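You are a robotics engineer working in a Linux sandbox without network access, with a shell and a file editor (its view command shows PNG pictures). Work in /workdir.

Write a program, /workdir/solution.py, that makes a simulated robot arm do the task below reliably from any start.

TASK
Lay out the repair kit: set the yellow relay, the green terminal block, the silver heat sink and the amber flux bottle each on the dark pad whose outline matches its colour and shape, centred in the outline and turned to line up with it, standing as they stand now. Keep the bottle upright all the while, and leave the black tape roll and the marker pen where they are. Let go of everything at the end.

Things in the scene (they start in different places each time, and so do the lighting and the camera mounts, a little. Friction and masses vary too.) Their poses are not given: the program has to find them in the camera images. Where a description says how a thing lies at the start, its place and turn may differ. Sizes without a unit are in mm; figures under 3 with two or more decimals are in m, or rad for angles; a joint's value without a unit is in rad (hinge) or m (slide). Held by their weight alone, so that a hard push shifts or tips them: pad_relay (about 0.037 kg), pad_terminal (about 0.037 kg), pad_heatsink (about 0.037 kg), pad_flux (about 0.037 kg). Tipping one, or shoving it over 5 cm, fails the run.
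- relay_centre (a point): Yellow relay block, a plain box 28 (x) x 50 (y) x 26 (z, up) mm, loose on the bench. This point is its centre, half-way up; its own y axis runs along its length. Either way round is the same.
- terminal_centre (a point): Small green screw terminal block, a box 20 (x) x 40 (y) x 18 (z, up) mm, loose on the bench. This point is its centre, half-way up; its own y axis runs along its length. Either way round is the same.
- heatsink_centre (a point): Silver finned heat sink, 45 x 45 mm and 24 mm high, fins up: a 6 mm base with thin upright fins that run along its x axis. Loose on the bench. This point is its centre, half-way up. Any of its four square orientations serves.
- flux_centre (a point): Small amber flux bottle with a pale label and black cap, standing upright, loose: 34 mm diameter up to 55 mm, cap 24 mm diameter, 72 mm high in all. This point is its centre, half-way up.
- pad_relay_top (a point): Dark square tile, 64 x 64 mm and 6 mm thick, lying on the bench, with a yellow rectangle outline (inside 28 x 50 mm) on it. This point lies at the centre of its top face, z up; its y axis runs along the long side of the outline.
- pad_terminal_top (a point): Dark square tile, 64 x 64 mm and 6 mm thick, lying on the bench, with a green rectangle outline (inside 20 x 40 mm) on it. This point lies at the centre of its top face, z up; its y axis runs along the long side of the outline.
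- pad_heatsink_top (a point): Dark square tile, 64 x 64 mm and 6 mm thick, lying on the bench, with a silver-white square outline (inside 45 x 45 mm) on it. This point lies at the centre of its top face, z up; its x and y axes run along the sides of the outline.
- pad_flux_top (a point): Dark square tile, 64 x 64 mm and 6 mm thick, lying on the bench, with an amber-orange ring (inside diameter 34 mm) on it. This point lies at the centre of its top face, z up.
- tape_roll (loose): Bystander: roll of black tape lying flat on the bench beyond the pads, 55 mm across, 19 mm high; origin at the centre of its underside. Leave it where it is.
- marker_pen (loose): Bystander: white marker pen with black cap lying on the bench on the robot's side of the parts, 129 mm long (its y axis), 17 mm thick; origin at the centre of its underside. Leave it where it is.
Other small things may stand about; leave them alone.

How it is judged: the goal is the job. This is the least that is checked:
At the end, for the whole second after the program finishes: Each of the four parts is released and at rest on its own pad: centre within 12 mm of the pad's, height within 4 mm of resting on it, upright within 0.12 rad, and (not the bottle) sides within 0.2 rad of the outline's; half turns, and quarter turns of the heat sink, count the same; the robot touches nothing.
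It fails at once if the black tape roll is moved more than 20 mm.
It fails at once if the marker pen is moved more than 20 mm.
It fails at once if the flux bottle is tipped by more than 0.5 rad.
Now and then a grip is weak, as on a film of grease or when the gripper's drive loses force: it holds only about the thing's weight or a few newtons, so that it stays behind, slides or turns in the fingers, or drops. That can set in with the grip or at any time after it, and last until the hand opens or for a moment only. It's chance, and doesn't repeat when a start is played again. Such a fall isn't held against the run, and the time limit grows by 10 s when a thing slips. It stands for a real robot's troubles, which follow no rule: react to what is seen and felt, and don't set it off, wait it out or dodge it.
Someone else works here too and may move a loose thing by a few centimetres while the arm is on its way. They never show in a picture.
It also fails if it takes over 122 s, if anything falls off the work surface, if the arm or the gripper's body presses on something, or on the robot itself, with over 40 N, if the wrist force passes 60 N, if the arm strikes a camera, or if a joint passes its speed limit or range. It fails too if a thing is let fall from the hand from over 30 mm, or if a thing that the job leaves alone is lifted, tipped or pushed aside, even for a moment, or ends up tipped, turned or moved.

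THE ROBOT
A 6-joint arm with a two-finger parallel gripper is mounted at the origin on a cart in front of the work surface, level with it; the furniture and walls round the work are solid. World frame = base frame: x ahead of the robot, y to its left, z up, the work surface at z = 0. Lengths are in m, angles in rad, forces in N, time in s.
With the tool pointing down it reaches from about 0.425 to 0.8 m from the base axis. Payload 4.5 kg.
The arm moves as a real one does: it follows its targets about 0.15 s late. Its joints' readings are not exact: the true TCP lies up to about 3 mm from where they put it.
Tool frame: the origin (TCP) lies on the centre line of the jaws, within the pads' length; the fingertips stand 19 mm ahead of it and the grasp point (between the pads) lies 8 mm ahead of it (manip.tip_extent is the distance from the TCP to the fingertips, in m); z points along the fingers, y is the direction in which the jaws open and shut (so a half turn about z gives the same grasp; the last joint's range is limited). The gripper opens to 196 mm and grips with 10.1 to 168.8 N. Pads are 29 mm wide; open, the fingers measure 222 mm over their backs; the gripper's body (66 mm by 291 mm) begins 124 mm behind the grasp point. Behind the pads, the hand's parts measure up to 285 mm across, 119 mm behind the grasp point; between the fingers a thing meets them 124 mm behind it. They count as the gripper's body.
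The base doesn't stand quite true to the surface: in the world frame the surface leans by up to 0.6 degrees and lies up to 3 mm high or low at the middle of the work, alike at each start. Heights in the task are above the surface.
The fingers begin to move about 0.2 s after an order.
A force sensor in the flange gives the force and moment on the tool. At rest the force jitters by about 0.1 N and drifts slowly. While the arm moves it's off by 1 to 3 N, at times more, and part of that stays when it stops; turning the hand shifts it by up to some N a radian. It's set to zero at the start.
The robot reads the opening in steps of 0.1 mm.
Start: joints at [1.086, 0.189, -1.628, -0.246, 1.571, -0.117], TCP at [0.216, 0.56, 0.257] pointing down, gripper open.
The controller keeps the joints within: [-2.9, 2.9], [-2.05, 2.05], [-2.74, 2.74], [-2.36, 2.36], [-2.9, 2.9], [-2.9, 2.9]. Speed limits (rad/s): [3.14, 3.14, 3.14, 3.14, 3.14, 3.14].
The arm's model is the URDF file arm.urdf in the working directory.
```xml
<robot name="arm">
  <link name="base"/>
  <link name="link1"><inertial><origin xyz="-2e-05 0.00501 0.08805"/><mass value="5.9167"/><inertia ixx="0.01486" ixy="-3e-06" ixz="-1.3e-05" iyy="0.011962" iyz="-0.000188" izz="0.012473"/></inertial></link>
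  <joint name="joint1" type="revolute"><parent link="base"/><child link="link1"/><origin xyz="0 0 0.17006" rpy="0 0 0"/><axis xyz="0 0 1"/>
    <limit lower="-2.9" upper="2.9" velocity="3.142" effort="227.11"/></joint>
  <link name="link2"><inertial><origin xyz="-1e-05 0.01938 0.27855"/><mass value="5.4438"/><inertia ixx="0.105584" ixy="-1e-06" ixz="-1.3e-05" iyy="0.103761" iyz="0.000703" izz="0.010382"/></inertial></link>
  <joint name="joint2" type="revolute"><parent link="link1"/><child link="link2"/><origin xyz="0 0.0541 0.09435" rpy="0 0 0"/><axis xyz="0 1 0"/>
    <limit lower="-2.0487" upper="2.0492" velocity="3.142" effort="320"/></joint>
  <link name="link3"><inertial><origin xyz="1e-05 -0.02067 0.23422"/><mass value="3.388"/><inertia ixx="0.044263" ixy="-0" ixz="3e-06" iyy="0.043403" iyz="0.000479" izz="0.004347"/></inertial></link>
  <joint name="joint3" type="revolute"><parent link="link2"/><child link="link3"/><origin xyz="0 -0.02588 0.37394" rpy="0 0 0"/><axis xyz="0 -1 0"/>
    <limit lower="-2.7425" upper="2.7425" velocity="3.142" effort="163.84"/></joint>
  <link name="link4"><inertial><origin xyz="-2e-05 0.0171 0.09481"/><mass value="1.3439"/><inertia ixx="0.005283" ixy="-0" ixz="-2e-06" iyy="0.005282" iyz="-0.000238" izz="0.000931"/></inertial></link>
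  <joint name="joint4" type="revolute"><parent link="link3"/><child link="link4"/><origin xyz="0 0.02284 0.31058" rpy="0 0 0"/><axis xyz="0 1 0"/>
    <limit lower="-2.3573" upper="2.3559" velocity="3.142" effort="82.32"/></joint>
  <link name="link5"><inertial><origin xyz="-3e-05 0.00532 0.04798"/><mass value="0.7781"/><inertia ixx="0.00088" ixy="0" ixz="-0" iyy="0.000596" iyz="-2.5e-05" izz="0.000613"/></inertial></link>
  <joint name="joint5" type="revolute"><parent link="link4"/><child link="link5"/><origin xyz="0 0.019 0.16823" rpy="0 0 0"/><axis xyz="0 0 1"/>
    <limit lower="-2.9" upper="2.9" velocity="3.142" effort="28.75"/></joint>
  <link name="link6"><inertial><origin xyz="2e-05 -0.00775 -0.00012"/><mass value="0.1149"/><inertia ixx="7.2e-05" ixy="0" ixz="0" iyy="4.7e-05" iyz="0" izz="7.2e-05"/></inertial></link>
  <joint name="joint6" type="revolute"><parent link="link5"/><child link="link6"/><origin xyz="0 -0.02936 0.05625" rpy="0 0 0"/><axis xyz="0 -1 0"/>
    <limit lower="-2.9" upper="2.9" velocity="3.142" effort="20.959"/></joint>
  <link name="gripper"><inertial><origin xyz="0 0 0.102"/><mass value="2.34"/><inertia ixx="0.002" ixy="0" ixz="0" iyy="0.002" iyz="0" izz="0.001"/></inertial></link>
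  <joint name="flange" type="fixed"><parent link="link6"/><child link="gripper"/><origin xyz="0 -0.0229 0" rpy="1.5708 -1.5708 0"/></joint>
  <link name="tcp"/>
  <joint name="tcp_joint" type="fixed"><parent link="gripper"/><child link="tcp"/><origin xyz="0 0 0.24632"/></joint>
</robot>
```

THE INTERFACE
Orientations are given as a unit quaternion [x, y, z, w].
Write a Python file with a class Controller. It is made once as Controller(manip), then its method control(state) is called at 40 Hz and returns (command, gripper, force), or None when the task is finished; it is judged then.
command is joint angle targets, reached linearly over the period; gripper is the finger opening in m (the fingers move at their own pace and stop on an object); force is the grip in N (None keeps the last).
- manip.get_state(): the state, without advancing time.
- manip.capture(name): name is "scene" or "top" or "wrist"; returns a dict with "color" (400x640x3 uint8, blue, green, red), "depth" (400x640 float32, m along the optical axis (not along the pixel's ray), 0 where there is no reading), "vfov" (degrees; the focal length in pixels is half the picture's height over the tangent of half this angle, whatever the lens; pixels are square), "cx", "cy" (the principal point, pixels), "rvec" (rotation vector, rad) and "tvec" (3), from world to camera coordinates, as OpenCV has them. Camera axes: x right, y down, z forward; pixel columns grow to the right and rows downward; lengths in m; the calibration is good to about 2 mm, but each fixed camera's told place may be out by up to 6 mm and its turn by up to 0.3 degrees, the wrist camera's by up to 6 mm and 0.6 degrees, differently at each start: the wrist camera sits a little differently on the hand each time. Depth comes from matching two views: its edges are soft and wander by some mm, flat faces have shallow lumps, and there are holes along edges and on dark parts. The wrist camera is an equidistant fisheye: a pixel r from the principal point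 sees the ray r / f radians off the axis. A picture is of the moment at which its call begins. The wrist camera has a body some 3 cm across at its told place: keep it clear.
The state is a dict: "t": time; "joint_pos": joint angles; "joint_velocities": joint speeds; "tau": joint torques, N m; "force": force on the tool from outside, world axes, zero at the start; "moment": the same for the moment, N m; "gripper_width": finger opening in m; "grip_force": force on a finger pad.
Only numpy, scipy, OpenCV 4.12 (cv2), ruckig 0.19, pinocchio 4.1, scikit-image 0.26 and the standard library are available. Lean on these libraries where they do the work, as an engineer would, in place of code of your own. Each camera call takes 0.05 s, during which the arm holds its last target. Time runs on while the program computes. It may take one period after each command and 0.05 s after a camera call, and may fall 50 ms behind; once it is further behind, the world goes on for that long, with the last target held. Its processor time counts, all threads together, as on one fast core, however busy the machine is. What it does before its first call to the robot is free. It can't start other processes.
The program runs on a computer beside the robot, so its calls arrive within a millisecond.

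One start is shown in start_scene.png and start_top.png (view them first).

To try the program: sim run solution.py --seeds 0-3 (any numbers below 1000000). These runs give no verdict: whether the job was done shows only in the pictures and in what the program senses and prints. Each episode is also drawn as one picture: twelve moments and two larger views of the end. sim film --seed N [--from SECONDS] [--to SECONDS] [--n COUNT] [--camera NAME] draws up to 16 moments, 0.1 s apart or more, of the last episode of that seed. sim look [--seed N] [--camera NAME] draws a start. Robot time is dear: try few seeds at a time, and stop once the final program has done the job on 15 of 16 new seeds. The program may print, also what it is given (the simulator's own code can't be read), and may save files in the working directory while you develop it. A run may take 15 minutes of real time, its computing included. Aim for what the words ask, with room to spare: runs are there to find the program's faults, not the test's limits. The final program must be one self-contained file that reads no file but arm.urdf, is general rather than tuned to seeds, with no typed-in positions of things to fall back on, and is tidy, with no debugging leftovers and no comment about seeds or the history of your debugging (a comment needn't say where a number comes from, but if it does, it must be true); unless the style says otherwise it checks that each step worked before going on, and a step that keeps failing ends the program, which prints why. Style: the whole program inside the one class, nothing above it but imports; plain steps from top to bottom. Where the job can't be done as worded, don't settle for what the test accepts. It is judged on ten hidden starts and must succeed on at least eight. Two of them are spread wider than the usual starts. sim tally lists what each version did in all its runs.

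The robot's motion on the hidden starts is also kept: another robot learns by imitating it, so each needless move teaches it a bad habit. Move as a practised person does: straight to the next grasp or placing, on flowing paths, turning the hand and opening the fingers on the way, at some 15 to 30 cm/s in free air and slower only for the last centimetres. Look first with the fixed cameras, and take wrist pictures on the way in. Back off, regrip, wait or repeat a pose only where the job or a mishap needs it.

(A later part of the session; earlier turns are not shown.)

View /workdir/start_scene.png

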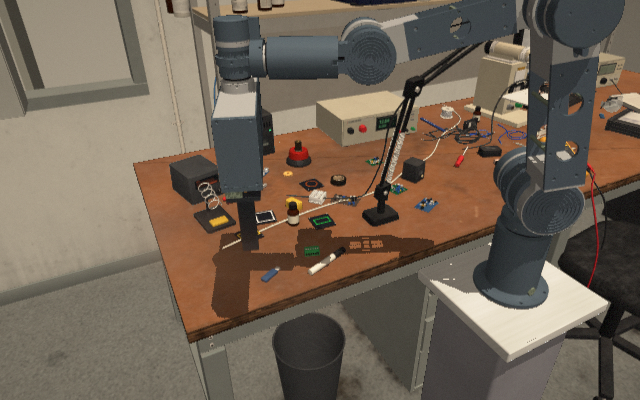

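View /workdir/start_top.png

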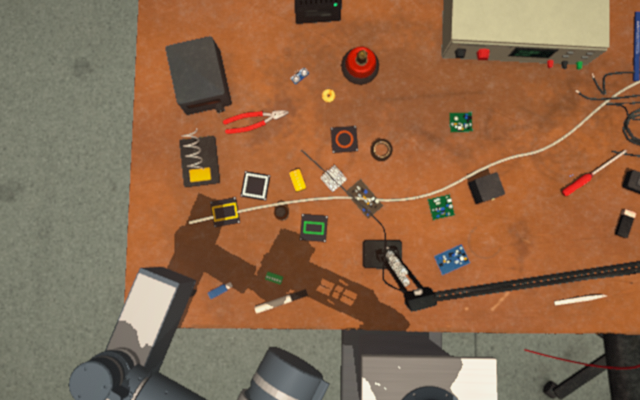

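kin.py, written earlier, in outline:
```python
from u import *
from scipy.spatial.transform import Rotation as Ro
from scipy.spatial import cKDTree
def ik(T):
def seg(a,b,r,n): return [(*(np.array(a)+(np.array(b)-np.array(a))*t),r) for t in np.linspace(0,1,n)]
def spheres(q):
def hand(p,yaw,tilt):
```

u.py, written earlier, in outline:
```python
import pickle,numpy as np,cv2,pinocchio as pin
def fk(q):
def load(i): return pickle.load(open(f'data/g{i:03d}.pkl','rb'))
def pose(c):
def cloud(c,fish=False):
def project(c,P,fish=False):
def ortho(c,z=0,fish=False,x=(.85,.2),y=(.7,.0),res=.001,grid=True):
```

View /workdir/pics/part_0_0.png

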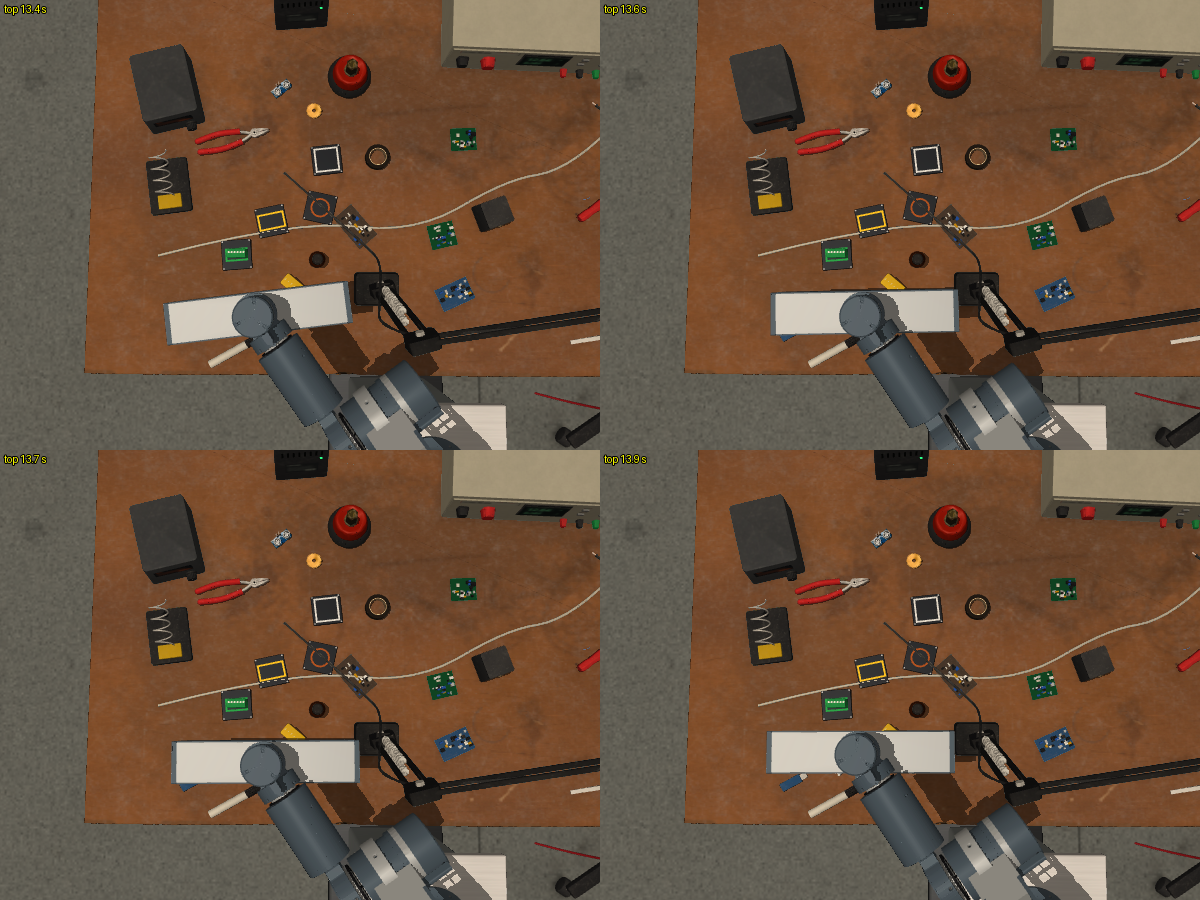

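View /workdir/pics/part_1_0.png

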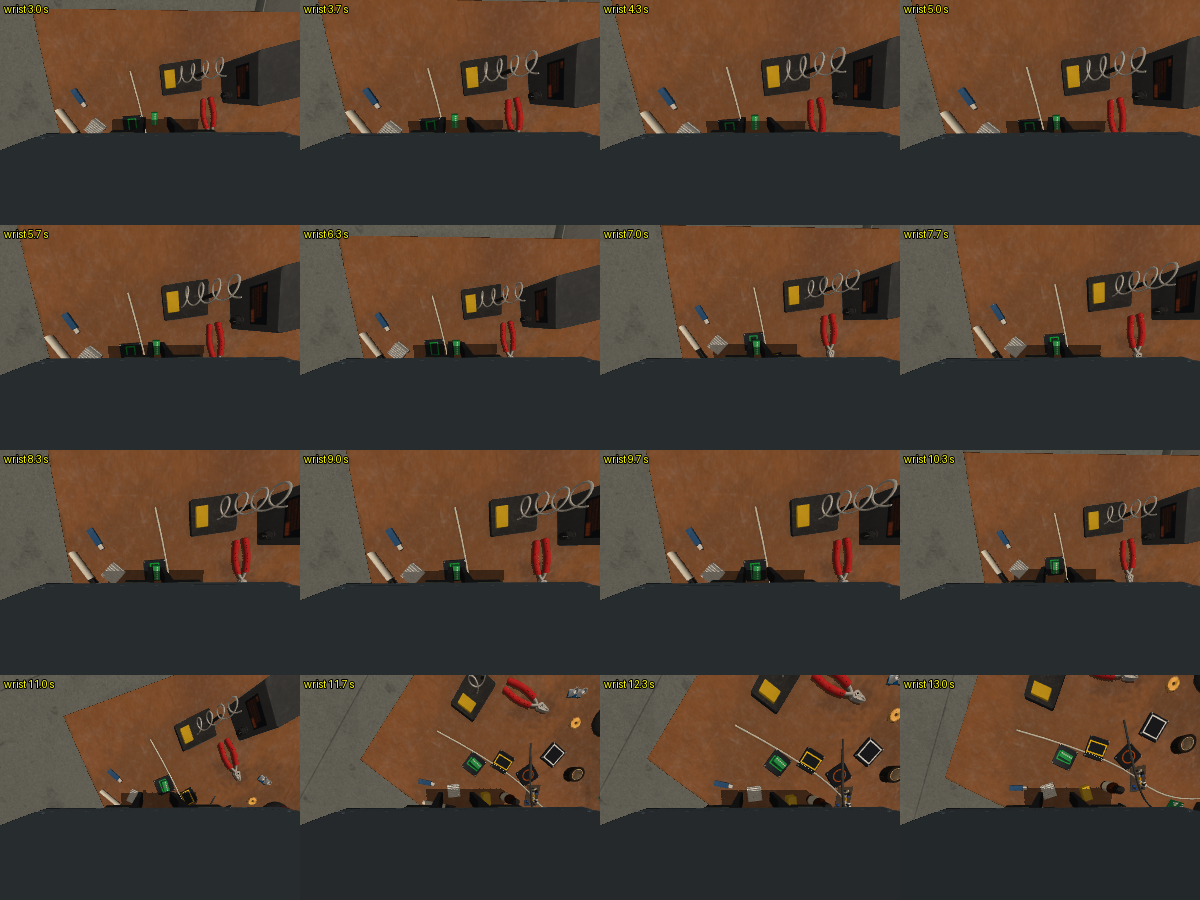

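```bash
cd /workdir; cat > mk2.py <<'E'
from kin import *
lamp=np.array(seg((.385,.115,.02),(.385,.115,.12),.02,8)+seg((.39,.115,.12),(.32,.105,.42),.016,30)+seg((.315,.10,.425),(.375,-.22,.52),.025,30)+seg((.6,.57,.03),(.68,.57,.11),.025,8)+seg((.76,.56,.06),(.85,.56,.06),.07,4))
B=[(3,'b',(0,0,.155),(.035,.035,.155)),(3,'c',(0,.007,.31058),(.046,.083)),(3,'c',(0,.015,0),(.052,.11)),(2,'b',(0,.045,.2),(.037,.03,.17)),(4,'b',(0,.019,.14),(.033,.033,.1))]
def clr(q):
    T=fk(q);o=9
    for j,k,c,h in B+[(0,'b',(0,0,-.18),(.033,.146,.065)),(0,'b',(0,0,-.05),(.015,.05,.07))]:
        M=data.oMi[j].homogeneous if j else T
        L=(lamp[:,:3]-M[:3,3])@M[:3,:3]-c
        e=abs(L)-h if k=='b' else np.c_[np.hypot(L[:,0],L[:,2]),abs(L[:,1])]-h
        o=min(o,(np.linalg.norm(np.maximum(e,0),axis=1)+np.minimum(e.max(1),0)-lamp[:,3]).min())
    return o
def H(x,y,z,yaw,t): return np.array([x,y,z,np.radians(yaw),np.radians(t)])
def Q(p): return ik(hand(p[:3],p[3],p[4]))
S=[];q=np.array([1.086, 0.189, -1.628, -0.246, 1.571, -0.117]);w=.196;p=None
def J(q1,T):
    global q
    n=int(T*40);a=q
    for i in range(1,n+1): u=i/n;u=u*u*(3-2*u);q=a+(np.array(q1)-a)*u;S.append((q,w))
def C(p1,T):
    global q,p
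    n=int(T*40);a=p
    for i in range(1,n+1): u=i/n;u=u*u*(3-2*u);p=a+(p1-a)*u;q=Q(p);S.append((q,w))
def W(T): S.extend([(q,w)]*int(T*40))
def P(t,cams=('wrist',)): W(.3);S.append((t,cams))
A=('wrist','top','scene')
J([.82,1.0,-.3,.27,1.571,0],2);P('a',A)
w=.06
J([.82,.95,-.3,.3,.6,1.57],1.5);P('b',A)
J([1.0,.4,-1.5,-.3,0.3,0.],1.5);P('lamp1',A)
J([1.0,.4,-1.7,-.5,0.3,0.],.8);P('lamp2',A)
p=H(.45,.40,.15,90,45);J(Q(p),1.5);P('t15',A)
C(H(.5385,.437,.08,90,45),1);P('t8')
C(H(.5385,.437,.05,90,45),.4);P('t5')
C(H(.5385,.44,.028,90,45),.5);P('t2')
w=0;W(1.);P('held')
C(H(.5385,.44,.07,90,45),.5);P('lift')
C(H(.4665,.414,.07,90,45),.7);P('over',A)
C(H(.4665,.414,.035,90,45),.6);P('down')
w=.06;W(.6)
C(H(.4665,.44,.09,90,45),.6);P('placed')
w=.075
C(H(.348,.43,.09,45,30),1);P('heat')
C(H(.402,.32,.11,100,50),1.2);P('relay')
C(H(.4575,.29,.11,100,50),.6);P('bottle',A)
if __name__=='__main__':
  qs=np.array([s[0] for s in S if not isinstance(s[0],str)])
  print(len(qs)/40,abs(np.diff(qs,axis=0)).max(0)*40,qs.min(0),qs.max(0))
  print([(int(clr(q)*1000),int(fk(q)[2,3]*1000)) for q in qs[::12]])
  pickle.dump(S,open('data/plan2.pkl','wb'))
E
python3 mk2.py
cat > dev2.py <<'E'
import pickle
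class Controller:
    def __init__(s,m): s.m=m; s.S=pickle.load(open('data/plan2.pkl','rb')); s.f=open('data/dev2.pkl','wb'); s.log=[]
    def control(s,st):
        while s.S and isinstance(s.S[0][0],str):
            t,c=s.S.pop(0); pickle.dump((t,st,{n:s.m.capture(n) for n in c},s.log),s.f); s.f.flush(); s.log=[]
        if not s.S: return None
        q,w=s.S.pop(0); s.log.append((st,q,w)); return q,w,25
E
```

```text
20.8 [0.2335 0.6448 1.279  1.0415 0.9706 1.5694] [ 0.7681  0.1894 -1.7    -0.5     0.3    -0.7445] [ 1.0859  1.211  -0.3     0.6759  1.571   1.57  ]
[(208, 257), (216, 263), (198, 274), (156, 279), (113, 275), (83, 263), (71, 253), (70, 251), (70, 251), (70, 263), (70, 298), (70, 355), (70, 405), (70, 415), (71, 416), (86, 421), (119, 424), (158, 420), (186, 415), (191, 413), (191, 409), (186, 382), (175, 358), (175, 357), (179, 339), (162, 276), (131, 208), (103, 165), (89, 150), (89, 150), (82, 140), (58, 112), (21, 85), (14, 80), (9, 73), (-6, 50), (-6, 49), (-19, 34), (-24, 28), (-24, 28), (-24, 28), (-24, 28), (-24, 28), (-23, 28), (-2, 58), (5, 70), (7, 70), (34, 70), (54, 70), (53, 69), (42, 50), (33, 35), (33, 35), (33, 35), (33, 35), (43, 65), (53, 90), (54, 90), (75, 90), (83, 90), (113, 90), (115, 90), (111, 91), (107, 98), (122, 105), (141, 109), (142, 110), (137, 110), (125, 110), (124, 110)]
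```

```bash
cd /workdir; python3 - <<'E'
s=open('mk2.py').read()
a=s.index("p=H(.45,.40");b=s.index("if __name__")
s=s[:a]+'''p=H(.40,.38,.16,70,40);J(Q(p),1.5);P('t15',A)
C(H(.415,.31,.10,52,40),1);P('t8')
C(H(.407,.298,.06,52,40),.4);P('t5')
C(H(.405,.295,.029,52,40),.5);P('t2')
w=0;W(1.);P('held')
C(H(.405,.295,.08,52,40),.5);P('lift')
C(H(.539,.344,.08,102,40),1.);P('over',A)
C(H(.539,.344,.036,102,40),.6);P('down')
w=.06;W(.6)
C(H(.535,.37,.11,102,40),.6);P('placed')
w=.075
C(H(.348,.43,.10,60,30),1);P('heat')
C(H(.4575,.29,.11,100,50),1.2);P('bottle',A)
C(H(.52,.40,.12,90,20),1.);P('term')
'''+s[b:]
open('mk2.py','w').write(s)
E
python3 mk2.py
```

```text
21.5 [0.2517 0.6081 1.1996 1.0551 0.9927 1.5694] [ 0.6041  0.1894 -1.7    -0.5     0.3    -0.9385] [ 1.0859  1.     -0.3     0.5554  1.571   1.57  ]
[(208, 257), (216, 263), (198, 274), (156, 279), (113, 275), (83, 263), (71, 253), (70, 251), (70, 251), (70, 263), (70, 298), (70, 355), (70, 405), (70, 415), (71, 416), (86, 421), (119, 424), (158, 420), (186, 415), (191, 413), (191, 409), (186, 382), (175, 358), (175, 357), (177, 336), (167, 267), (139, 198), (113, 165), (97, 160), (97, 160), (95, 152), (90, 127), (86, 104), (85, 100), (85, 90), (78, 60), (78, 59), (73, 37), (72, 29), (72, 29), (72, 29), (72, 29), (72, 29), (72, 29), (79, 65), (82, 80), (85, 80), (78, 80), (77, 80), (77, 80), (77, 79), (62, 55), (51, 36), (51, 36), (51, 36), (52, 36), (65, 77), (76, 110), (76, 109), (86, 107), (103, 103), (124, 100), (125, 100), (121, 100), (113, 104), (118, 107), (126, 109), (124, 110), (125, 111), (116, 115), (104, 119), (102, 120)]
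```

```bash
cd /workdir; sim run dev2.py --seeds 0; cat >> u.py <<'E'
def stream(p):
    f=open(p,'rb');o=[]
    while 1:
        try:o.append(pickle.load(f))
        except EOFError:return o
E
python3 - <<'E'
from u import *
D=stream('data/dev2.pkl')
ims=[]
for t,s,c,l in D:
    im=c['wrist']['color'].copy();cv2.putText(im,t,(5,390),0,.7,(255,255,255));ims.append(im)
cv2.imwrite('m.png',tile(ims,3))
cv2.imwrite('m2.png',tile([c[n]['color'] for t,s,c,l in D if 'top' in c for n in('top','scene')],4))
for t,_,_,l in D:
  if t in('held','lift','down','placed'):
    for s,q,w in l[::3]:
      print(t,'%.2f'%s['t'],fk(s['joint_pos'])[:3,3],fk(q)[:3,3],s['force'].round(1),(s['tau']-pin.computeGeneralizedGravity(model,data,s['joint_pos']))[:4].round(1),'%.3f %.4f %.1f'%(w,s['gripper_width'],s['grip_force']))
E
```

View /workdir/m.png

View /workdir/m2.png

```text
seed 0: ran (24.3 s)
  peaks (forces smoothed over 0.04 s; joint_speed as a share of its limit): {'wrist_N': 3.08, 'joint_speed': 0.49}
seed 0 drawn, picture: /workdir/pics/film_34_0.png
1 run
held 12.45 [0.4051 0.295  0.0291] [0.405 0.295 0.029] [ 0.  -1.9 -4.2] [-2.3  5.4 -1.8 -1. ] 0.000 0.0600 0.0
held 12.57 [0.4051 0.2951 0.0292] [0.405 0.295 0.029] [ 0.3 -1.9 -4.1] [-2.3  5.5 -1.8 -1. ] 0.000 0.0600 0.0
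held 12.65 [0.4051 0.2951 0.0291] [0.405 0.295 0.029] [ 0.4 -1.8 -4.2] [-2.3  5.7 -1.8 -1. ] 0.000 0.0600 0.0
held 12.72 [0.4051 0.295  0.0291] [0.405 0.295 0.029] [ 0.3 -1.7 -4.3] [-2.3  6.  -1.8 -1. ] 0.000 0.0584 0.0
held 12.80 [0.4051 0.2951 0.0291] [0.405 0.295 0.029] [ 0.4 -1.7 -4.3] [-2.3  6.2 -1.8 -1. ] 0.000 0.0462 0.0
held 12.88 [0.405  0.295  0.0291] [0.405 0.295 0.029] [ 0.4 -2.  -4.2] [-2.3  5.9 -1.8 -1. ] 0.000 0.0306 0.0
held 12.95 [0.405  0.295  0.0291] [0.405 0.295 0.029] [ 0.1 -1.8 -3. ] [-2.3  6.2 -1.8 -1. ] 0.000 0.0278 25.0
held 13.03 [0.4051 0.295  0.0291] [0.405 0.295 0.029] [ 0.2 -2.  -3. ] [-2.3  6.3 -1.8 -1. ] 0.000 0.0278 25.0
held 13.10 [0.4051 0.295  0.0291] [0.405 0.295 0.029] [ 0.3 -1.8 -3.1] [-2.3  6.5 -1.9 -1. ] 0.000 0.0278 25.0
held 13.18 [0.4051 0.295  0.0291] [0.405 0.295 0.029] [ 0.2 -1.8 -3. ] [-2.3  6.6 -1.9 -1. ] 0.000 0.0278 25.0
held 13.25 [0.4051 0.295  0.0291] [0.405 0.295 0.029] [ 0.2 -1.8 -2.8] [-2.3  6.7 -1.9 -1. ] 0.000 0.0278 25.0
held 13.32 [0.405  0.295  0.0291] [0.405 0.295 0.029] [ 0.1 -1.9 -3. ] [-2.3  6.9 -2.  -1. ] 0.000 0.0278 25.0
held 13.40 [0.4051 0.295  0.0291] [0.405 0.295 0.029] [ 0.1 -1.8 -2.8] [-2.3  7.  -2.  -1. ] 0.000 0.0278 25.0
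held 13.47 [0.405 0.295 0.029] [0.405 0.295 0.029] [-0.  -1.8 -1.3] [-2.3  7.  -2.  -1. ] 0.000 0.0278 25.0
held 13.55 [0.4051 0.295  0.0291] [0.405 0.295 0.029] [ 0.  -1.7 -1.3] [-2.3  7.1 -2.  -1. ] 0.000 0.0278 25.0
held 13.62 [0.405 0.295 0.029] [0.405 0.295 0.029] [-0.  -1.8 -1.3] [-2.3  7.2 -2.1 -1. ] 0.000 0.0278 25.0
held 13.70 [0.4051 0.295  0.0291] [0.405 0.295 0.029] [ 0.2 -1.7 -1.3] [-2.3  7.3 -2.1 -0.9] 0.000 0.0278 25.0
held 13.78 [0.4051 0.295  0.0291] [0.405 0.295 0.029] [-0.  -1.7 -1.3] [-2.3  7.4 -2.2 -1. ] 0.000 0.0278 25.0
lift 13.80 [0.4051 0.295  0.0291] [0.405  0.295  0.0294] [-0.1 -1.7 -1.3] [-2.3  7.5 -2.2 -0.9] 0.000 0.0278 25.0
lift 13.93 [0.4051 0.295  0.0291] [0.405  0.295  0.0343] [ 0.2 -1.8 -1. ] [-2.3  5.2 -1.4 -0.3] 0.000 0.0278 25.0
lift 14.00 [0.4046 0.2947 0.0293] [0.405  0.295  0.0434] [ 1.2 -1.4 -6.6] [ -2.3 -11.    4.3   1.5] 0.000 0.0278 25.0
lift 14.07 [0.4038 0.2941 0.0332] [0.405  0.295  0.0545] [ 0.3 -2.4 -7.5] [ -2.3 -11.7   5.2   0.8] 0.000 0.0278 25.0
lift 14.15 [0.4041 0.2943 0.0416] [0.405  0.295  0.0656] [ 0.3 -1.6 -6.7] [-2.3 -8.4  3.5  1. ] 0.000 0.0278 25.0
lift 14.22 [0.4046 0.2947 0.0521] [0.405  0.295  0.0747] [ 0.4 -1.4 -5.3] [-2.3 -5.7  2.3  1. ] 0.000 0.0278 25.0
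lift 14.30 [0.4049 0.2949 0.0627] [0.405  0.295  0.0796] [ 0.3 -2.1 -4.6] [-2.3 -3.7  1.3  0.7] 0.000 0.0278 25.0
lift 14.38 [0.4051 0.295  0.0715] [0.405 0.295 0.08 ] [ 0.5 -2.8 -3.5] [-2.3 -1.6  0.2  0.5] 0.000 0.0278 25.0
lift 14.45 [0.4052 0.2951 0.0768] [0.405 0.295 0.08 ] [ 0.4 -2.2 -4.1] [-2.3 -1.5  0.   0.6] 0.000 0.0278 25.0
lift 14.53 [0.4051 0.295  0.0787] [0.405 0.295 0.08 ] [ 0.4 -2.2 -4.6] [-2.3 -4.1  1.4  0.7] 0.000 0.0278 25.0
lift 14.60 [0.4049 0.2949 0.0793] [0.405 0.295 0.08 ] [ 0.4 -2.3 -5.6] [-2.3 -5.4  2.1  0.7] 0.000 0.0278 25.0
down 16.00 [0.5391 0.3439 0.0806] [0.539  0.344  0.0798] [-4.4 -1.9 -5.1] [ 2.2  5.2 -1.6 -1. ] 0.000 0.0278 25.0
down 16.23 [0.5391 0.344  0.0802] [0.539  0.344  0.0767] [-4.4 -2.1 -5. ] [ 2.2  5.9 -1.9 -1.1] 0.000 0.0278 25.0
down 16.30 [0.5392 0.3441 0.0795] [0.539 0.344 0.071] [-4.3 -2.7 -4.3] [ 2.2  8.1 -2.9 -1.2] 0.000 0.0278 25.0
down 16.38 [0.5393 0.3442 0.0767] [0.539  0.344  0.0634] [-4.4 -2.7 -3.9] [ 2.2  8.7 -3.2 -1.1] 0.000 0.0278 25.0
down 16.45 [0.5393 0.3442 0.0713] [0.539  0.344  0.0553] [-3.9 -2.7 -4.2] [ 2.2  7.9 -2.7 -1.2] 0.000 0.0278 25.0
down 16.52 [0.5391 0.344  0.0641] [0.539  0.344  0.0474] [-4.2 -2.3 -4.4] [ 2.2  6.6 -2.1 -1.2] 0.000 0.0278 25.0
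down 16.60 [0.539  0.3439 0.0562] [0.539  0.344  0.0409] [-4.3 -2.2 -4.8] [ 2.3  5.3 -1.5 -1.1] 0.000 0.0278 25.0
down 16.68 [0.5389 0.3438 0.0486] [0.539  0.344  0.0369] [-4.1 -2.4 -5.1] [ 2.3  3.9 -1.  -1.1] 0.000 0.0278 25.0
down 16.75 [0.5387 0.3437 0.0421] [0.539 0.344 0.036] [-4.4 -2.2 -5.9] [ 2.3  2.5 -0.5 -1. ] 0.000 0.0278 25.0
down 16.82 [0.5387 0.3437 0.0381] [0.539 0.344 0.036] [-3.6 -2.3 -5.8] [ 2.3  1.8 -0.2 -1. ] 0.000 0.0278 25.0
down 16.90 [0.5388 0.3438 0.0365] [0.539 0.344 0.036] [-3.4 -2.7 -5.1] [ 2.3  3.7 -1.  -1. ] 0.000 0.0278 25.0
down 16.98 [0.539  0.344  0.0363] [0.539 0.344 0.036] [-4. -3. -5.] [ 2.3  5.  -1.6 -1. ] 0.000 0.0278 25.0
placed 17.05 [0.5392 0.344  0.0363] [0.539 0.344 0.036] [-3.8 -2.9 -4.6] [ 2.3  5.4 -1.7 -1. ] 0.060 0.0278 25.0
placed 17.18 [0.5391 0.3441 0.0363] [0.539 0.344 0.036] [-3.9 -2.7 -4.7] [ 2.3  5.4 -1.7 -1. ] 0.060 0.0278 25.0
placed 17.25 [0.5391 0.3441 0.0362] [0.539 0.344 0.036] [-4.4 -2.7 -4.8] [ 2.3  5.4 -1.7 -1. ] 0.060 0.0278 25.0
placed 17.32 [0.5391 0.344  0.0361] [0.539 0.344 0.036] [-4.1 -3.  -4.7] [ 2.3  5.5 -1.7 -1. ] 0.060 0.0294 0.0
placed 17.40 [0.5391 0.344  0.0361] [0.539 0.344 0.036] [-4.3 -3.  -4.2] [ 2.3  5.8 -1.8 -1. ] 0.060 0.0415 0.0
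placed 17.48 [0.5391 0.344  0.0362] [0.539 0.344 0.036] [-4.  -2.7 -4.4] [ 2.3  6.  -1.9 -1. ] 0.060 0.0551 0.0
placed 17.55 [0.5391 0.344  0.0361] [0.539 0.344 0.036] [-3.9 -2.9 -4.5] [ 2.4  6.2 -1.9 -1. ] 0.060 0.0590 0.0
placed 17.62 [0.5391 0.344  0.0361] [0.539 0.344 0.036] [-4.  -3.1 -4.5] [ 2.4  6.4 -2.  -1. ] 0.060 0.0598 0.0
placed 17.70 [0.5391 0.344  0.0361] [0.539  0.3441 0.0364] [-4.  -2.7 -4.5] [ 2.4  5.5 -1.9 -1. ] 0.060 0.0599 0.0
placed 17.77 [0.5391 0.344  0.0361] [0.5387 0.3459 0.0415] [-3.9 -2.7 -4.4] [ 2.7  3.8 -0.5 -0.1] 0.060 0.0599 0.0
placed 17.85 [0.5386 0.344  0.0362] [0.5382 0.3493 0.0512] [-3.9 -2.4 -7. ] [  3.3 -10.8   4.8   1.5] 0.060 0.0600 0.0
placed 17.93 [0.5377 0.3451 0.0402] [0.5375 0.3538 0.0638] [-4.1 -3.3 -7.2] [  3.5 -11.9   6.    0.9] 0.060 0.0600 0.0
placed 18.00 [0.5375 0.3484 0.0491] [0.5367 0.3586 0.0776] [-4.4 -2.3 -6.5] [ 3.1 -8.7  4.3  1.3] 0.060 0.0600 0.0
placed 18.07 [0.5373 0.3527 0.0609] [0.536  0.3633 0.0908] [-4.  -2.1 -5.7] [ 2.7 -6.8  3.3  1.2] 0.060 0.0600 0.0
placed 18.15 [0.5368 0.3575 0.074 ] [0.5354 0.3671 0.1017] [-4.6 -2.7 -5.5] [ 2.2 -4.9  2.2  1. ] 0.060 0.0600 0.0
placed 18.23 [0.5363 0.3621 0.0869] [0.5351 0.3695 0.1085] [-4.4 -3.2 -4.4] [ 1.7 -3.2  0.8  0.8] 0.060 0.0600 0.0
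placed 18.30 [0.5359 0.3661 0.0978] [0.535 0.37  0.11 ] [-3.3 -2.4 -3.1] [ 1.3 -1.6 -0.7  0.6] 0.060 0.0600 0.0
placed 18.38 [0.5356 0.3687 0.105 ] [0.535 0.37  0.11 ] [-3.9 -1.2 -2.3] [ 1.  -0.9 -1.4  0.6] 0.060 0.0600 0.0
placed 18.45 [0.5353 0.3696 0.108 ] [0.535 0.37  0.11 ] [-4.2 -2.3 -3.7] [ 1.7 -3.3  0.4  0.7] 0.060 0.0600 0.0
placed 18.52 [0.5349 0.3697 0.1087] [0.535 0.37  0.11 ] [-3.9 -2.6 -4.2] [ 2.1 -5.1  1.7  0.7] 0.060 0.0600 0.0
```

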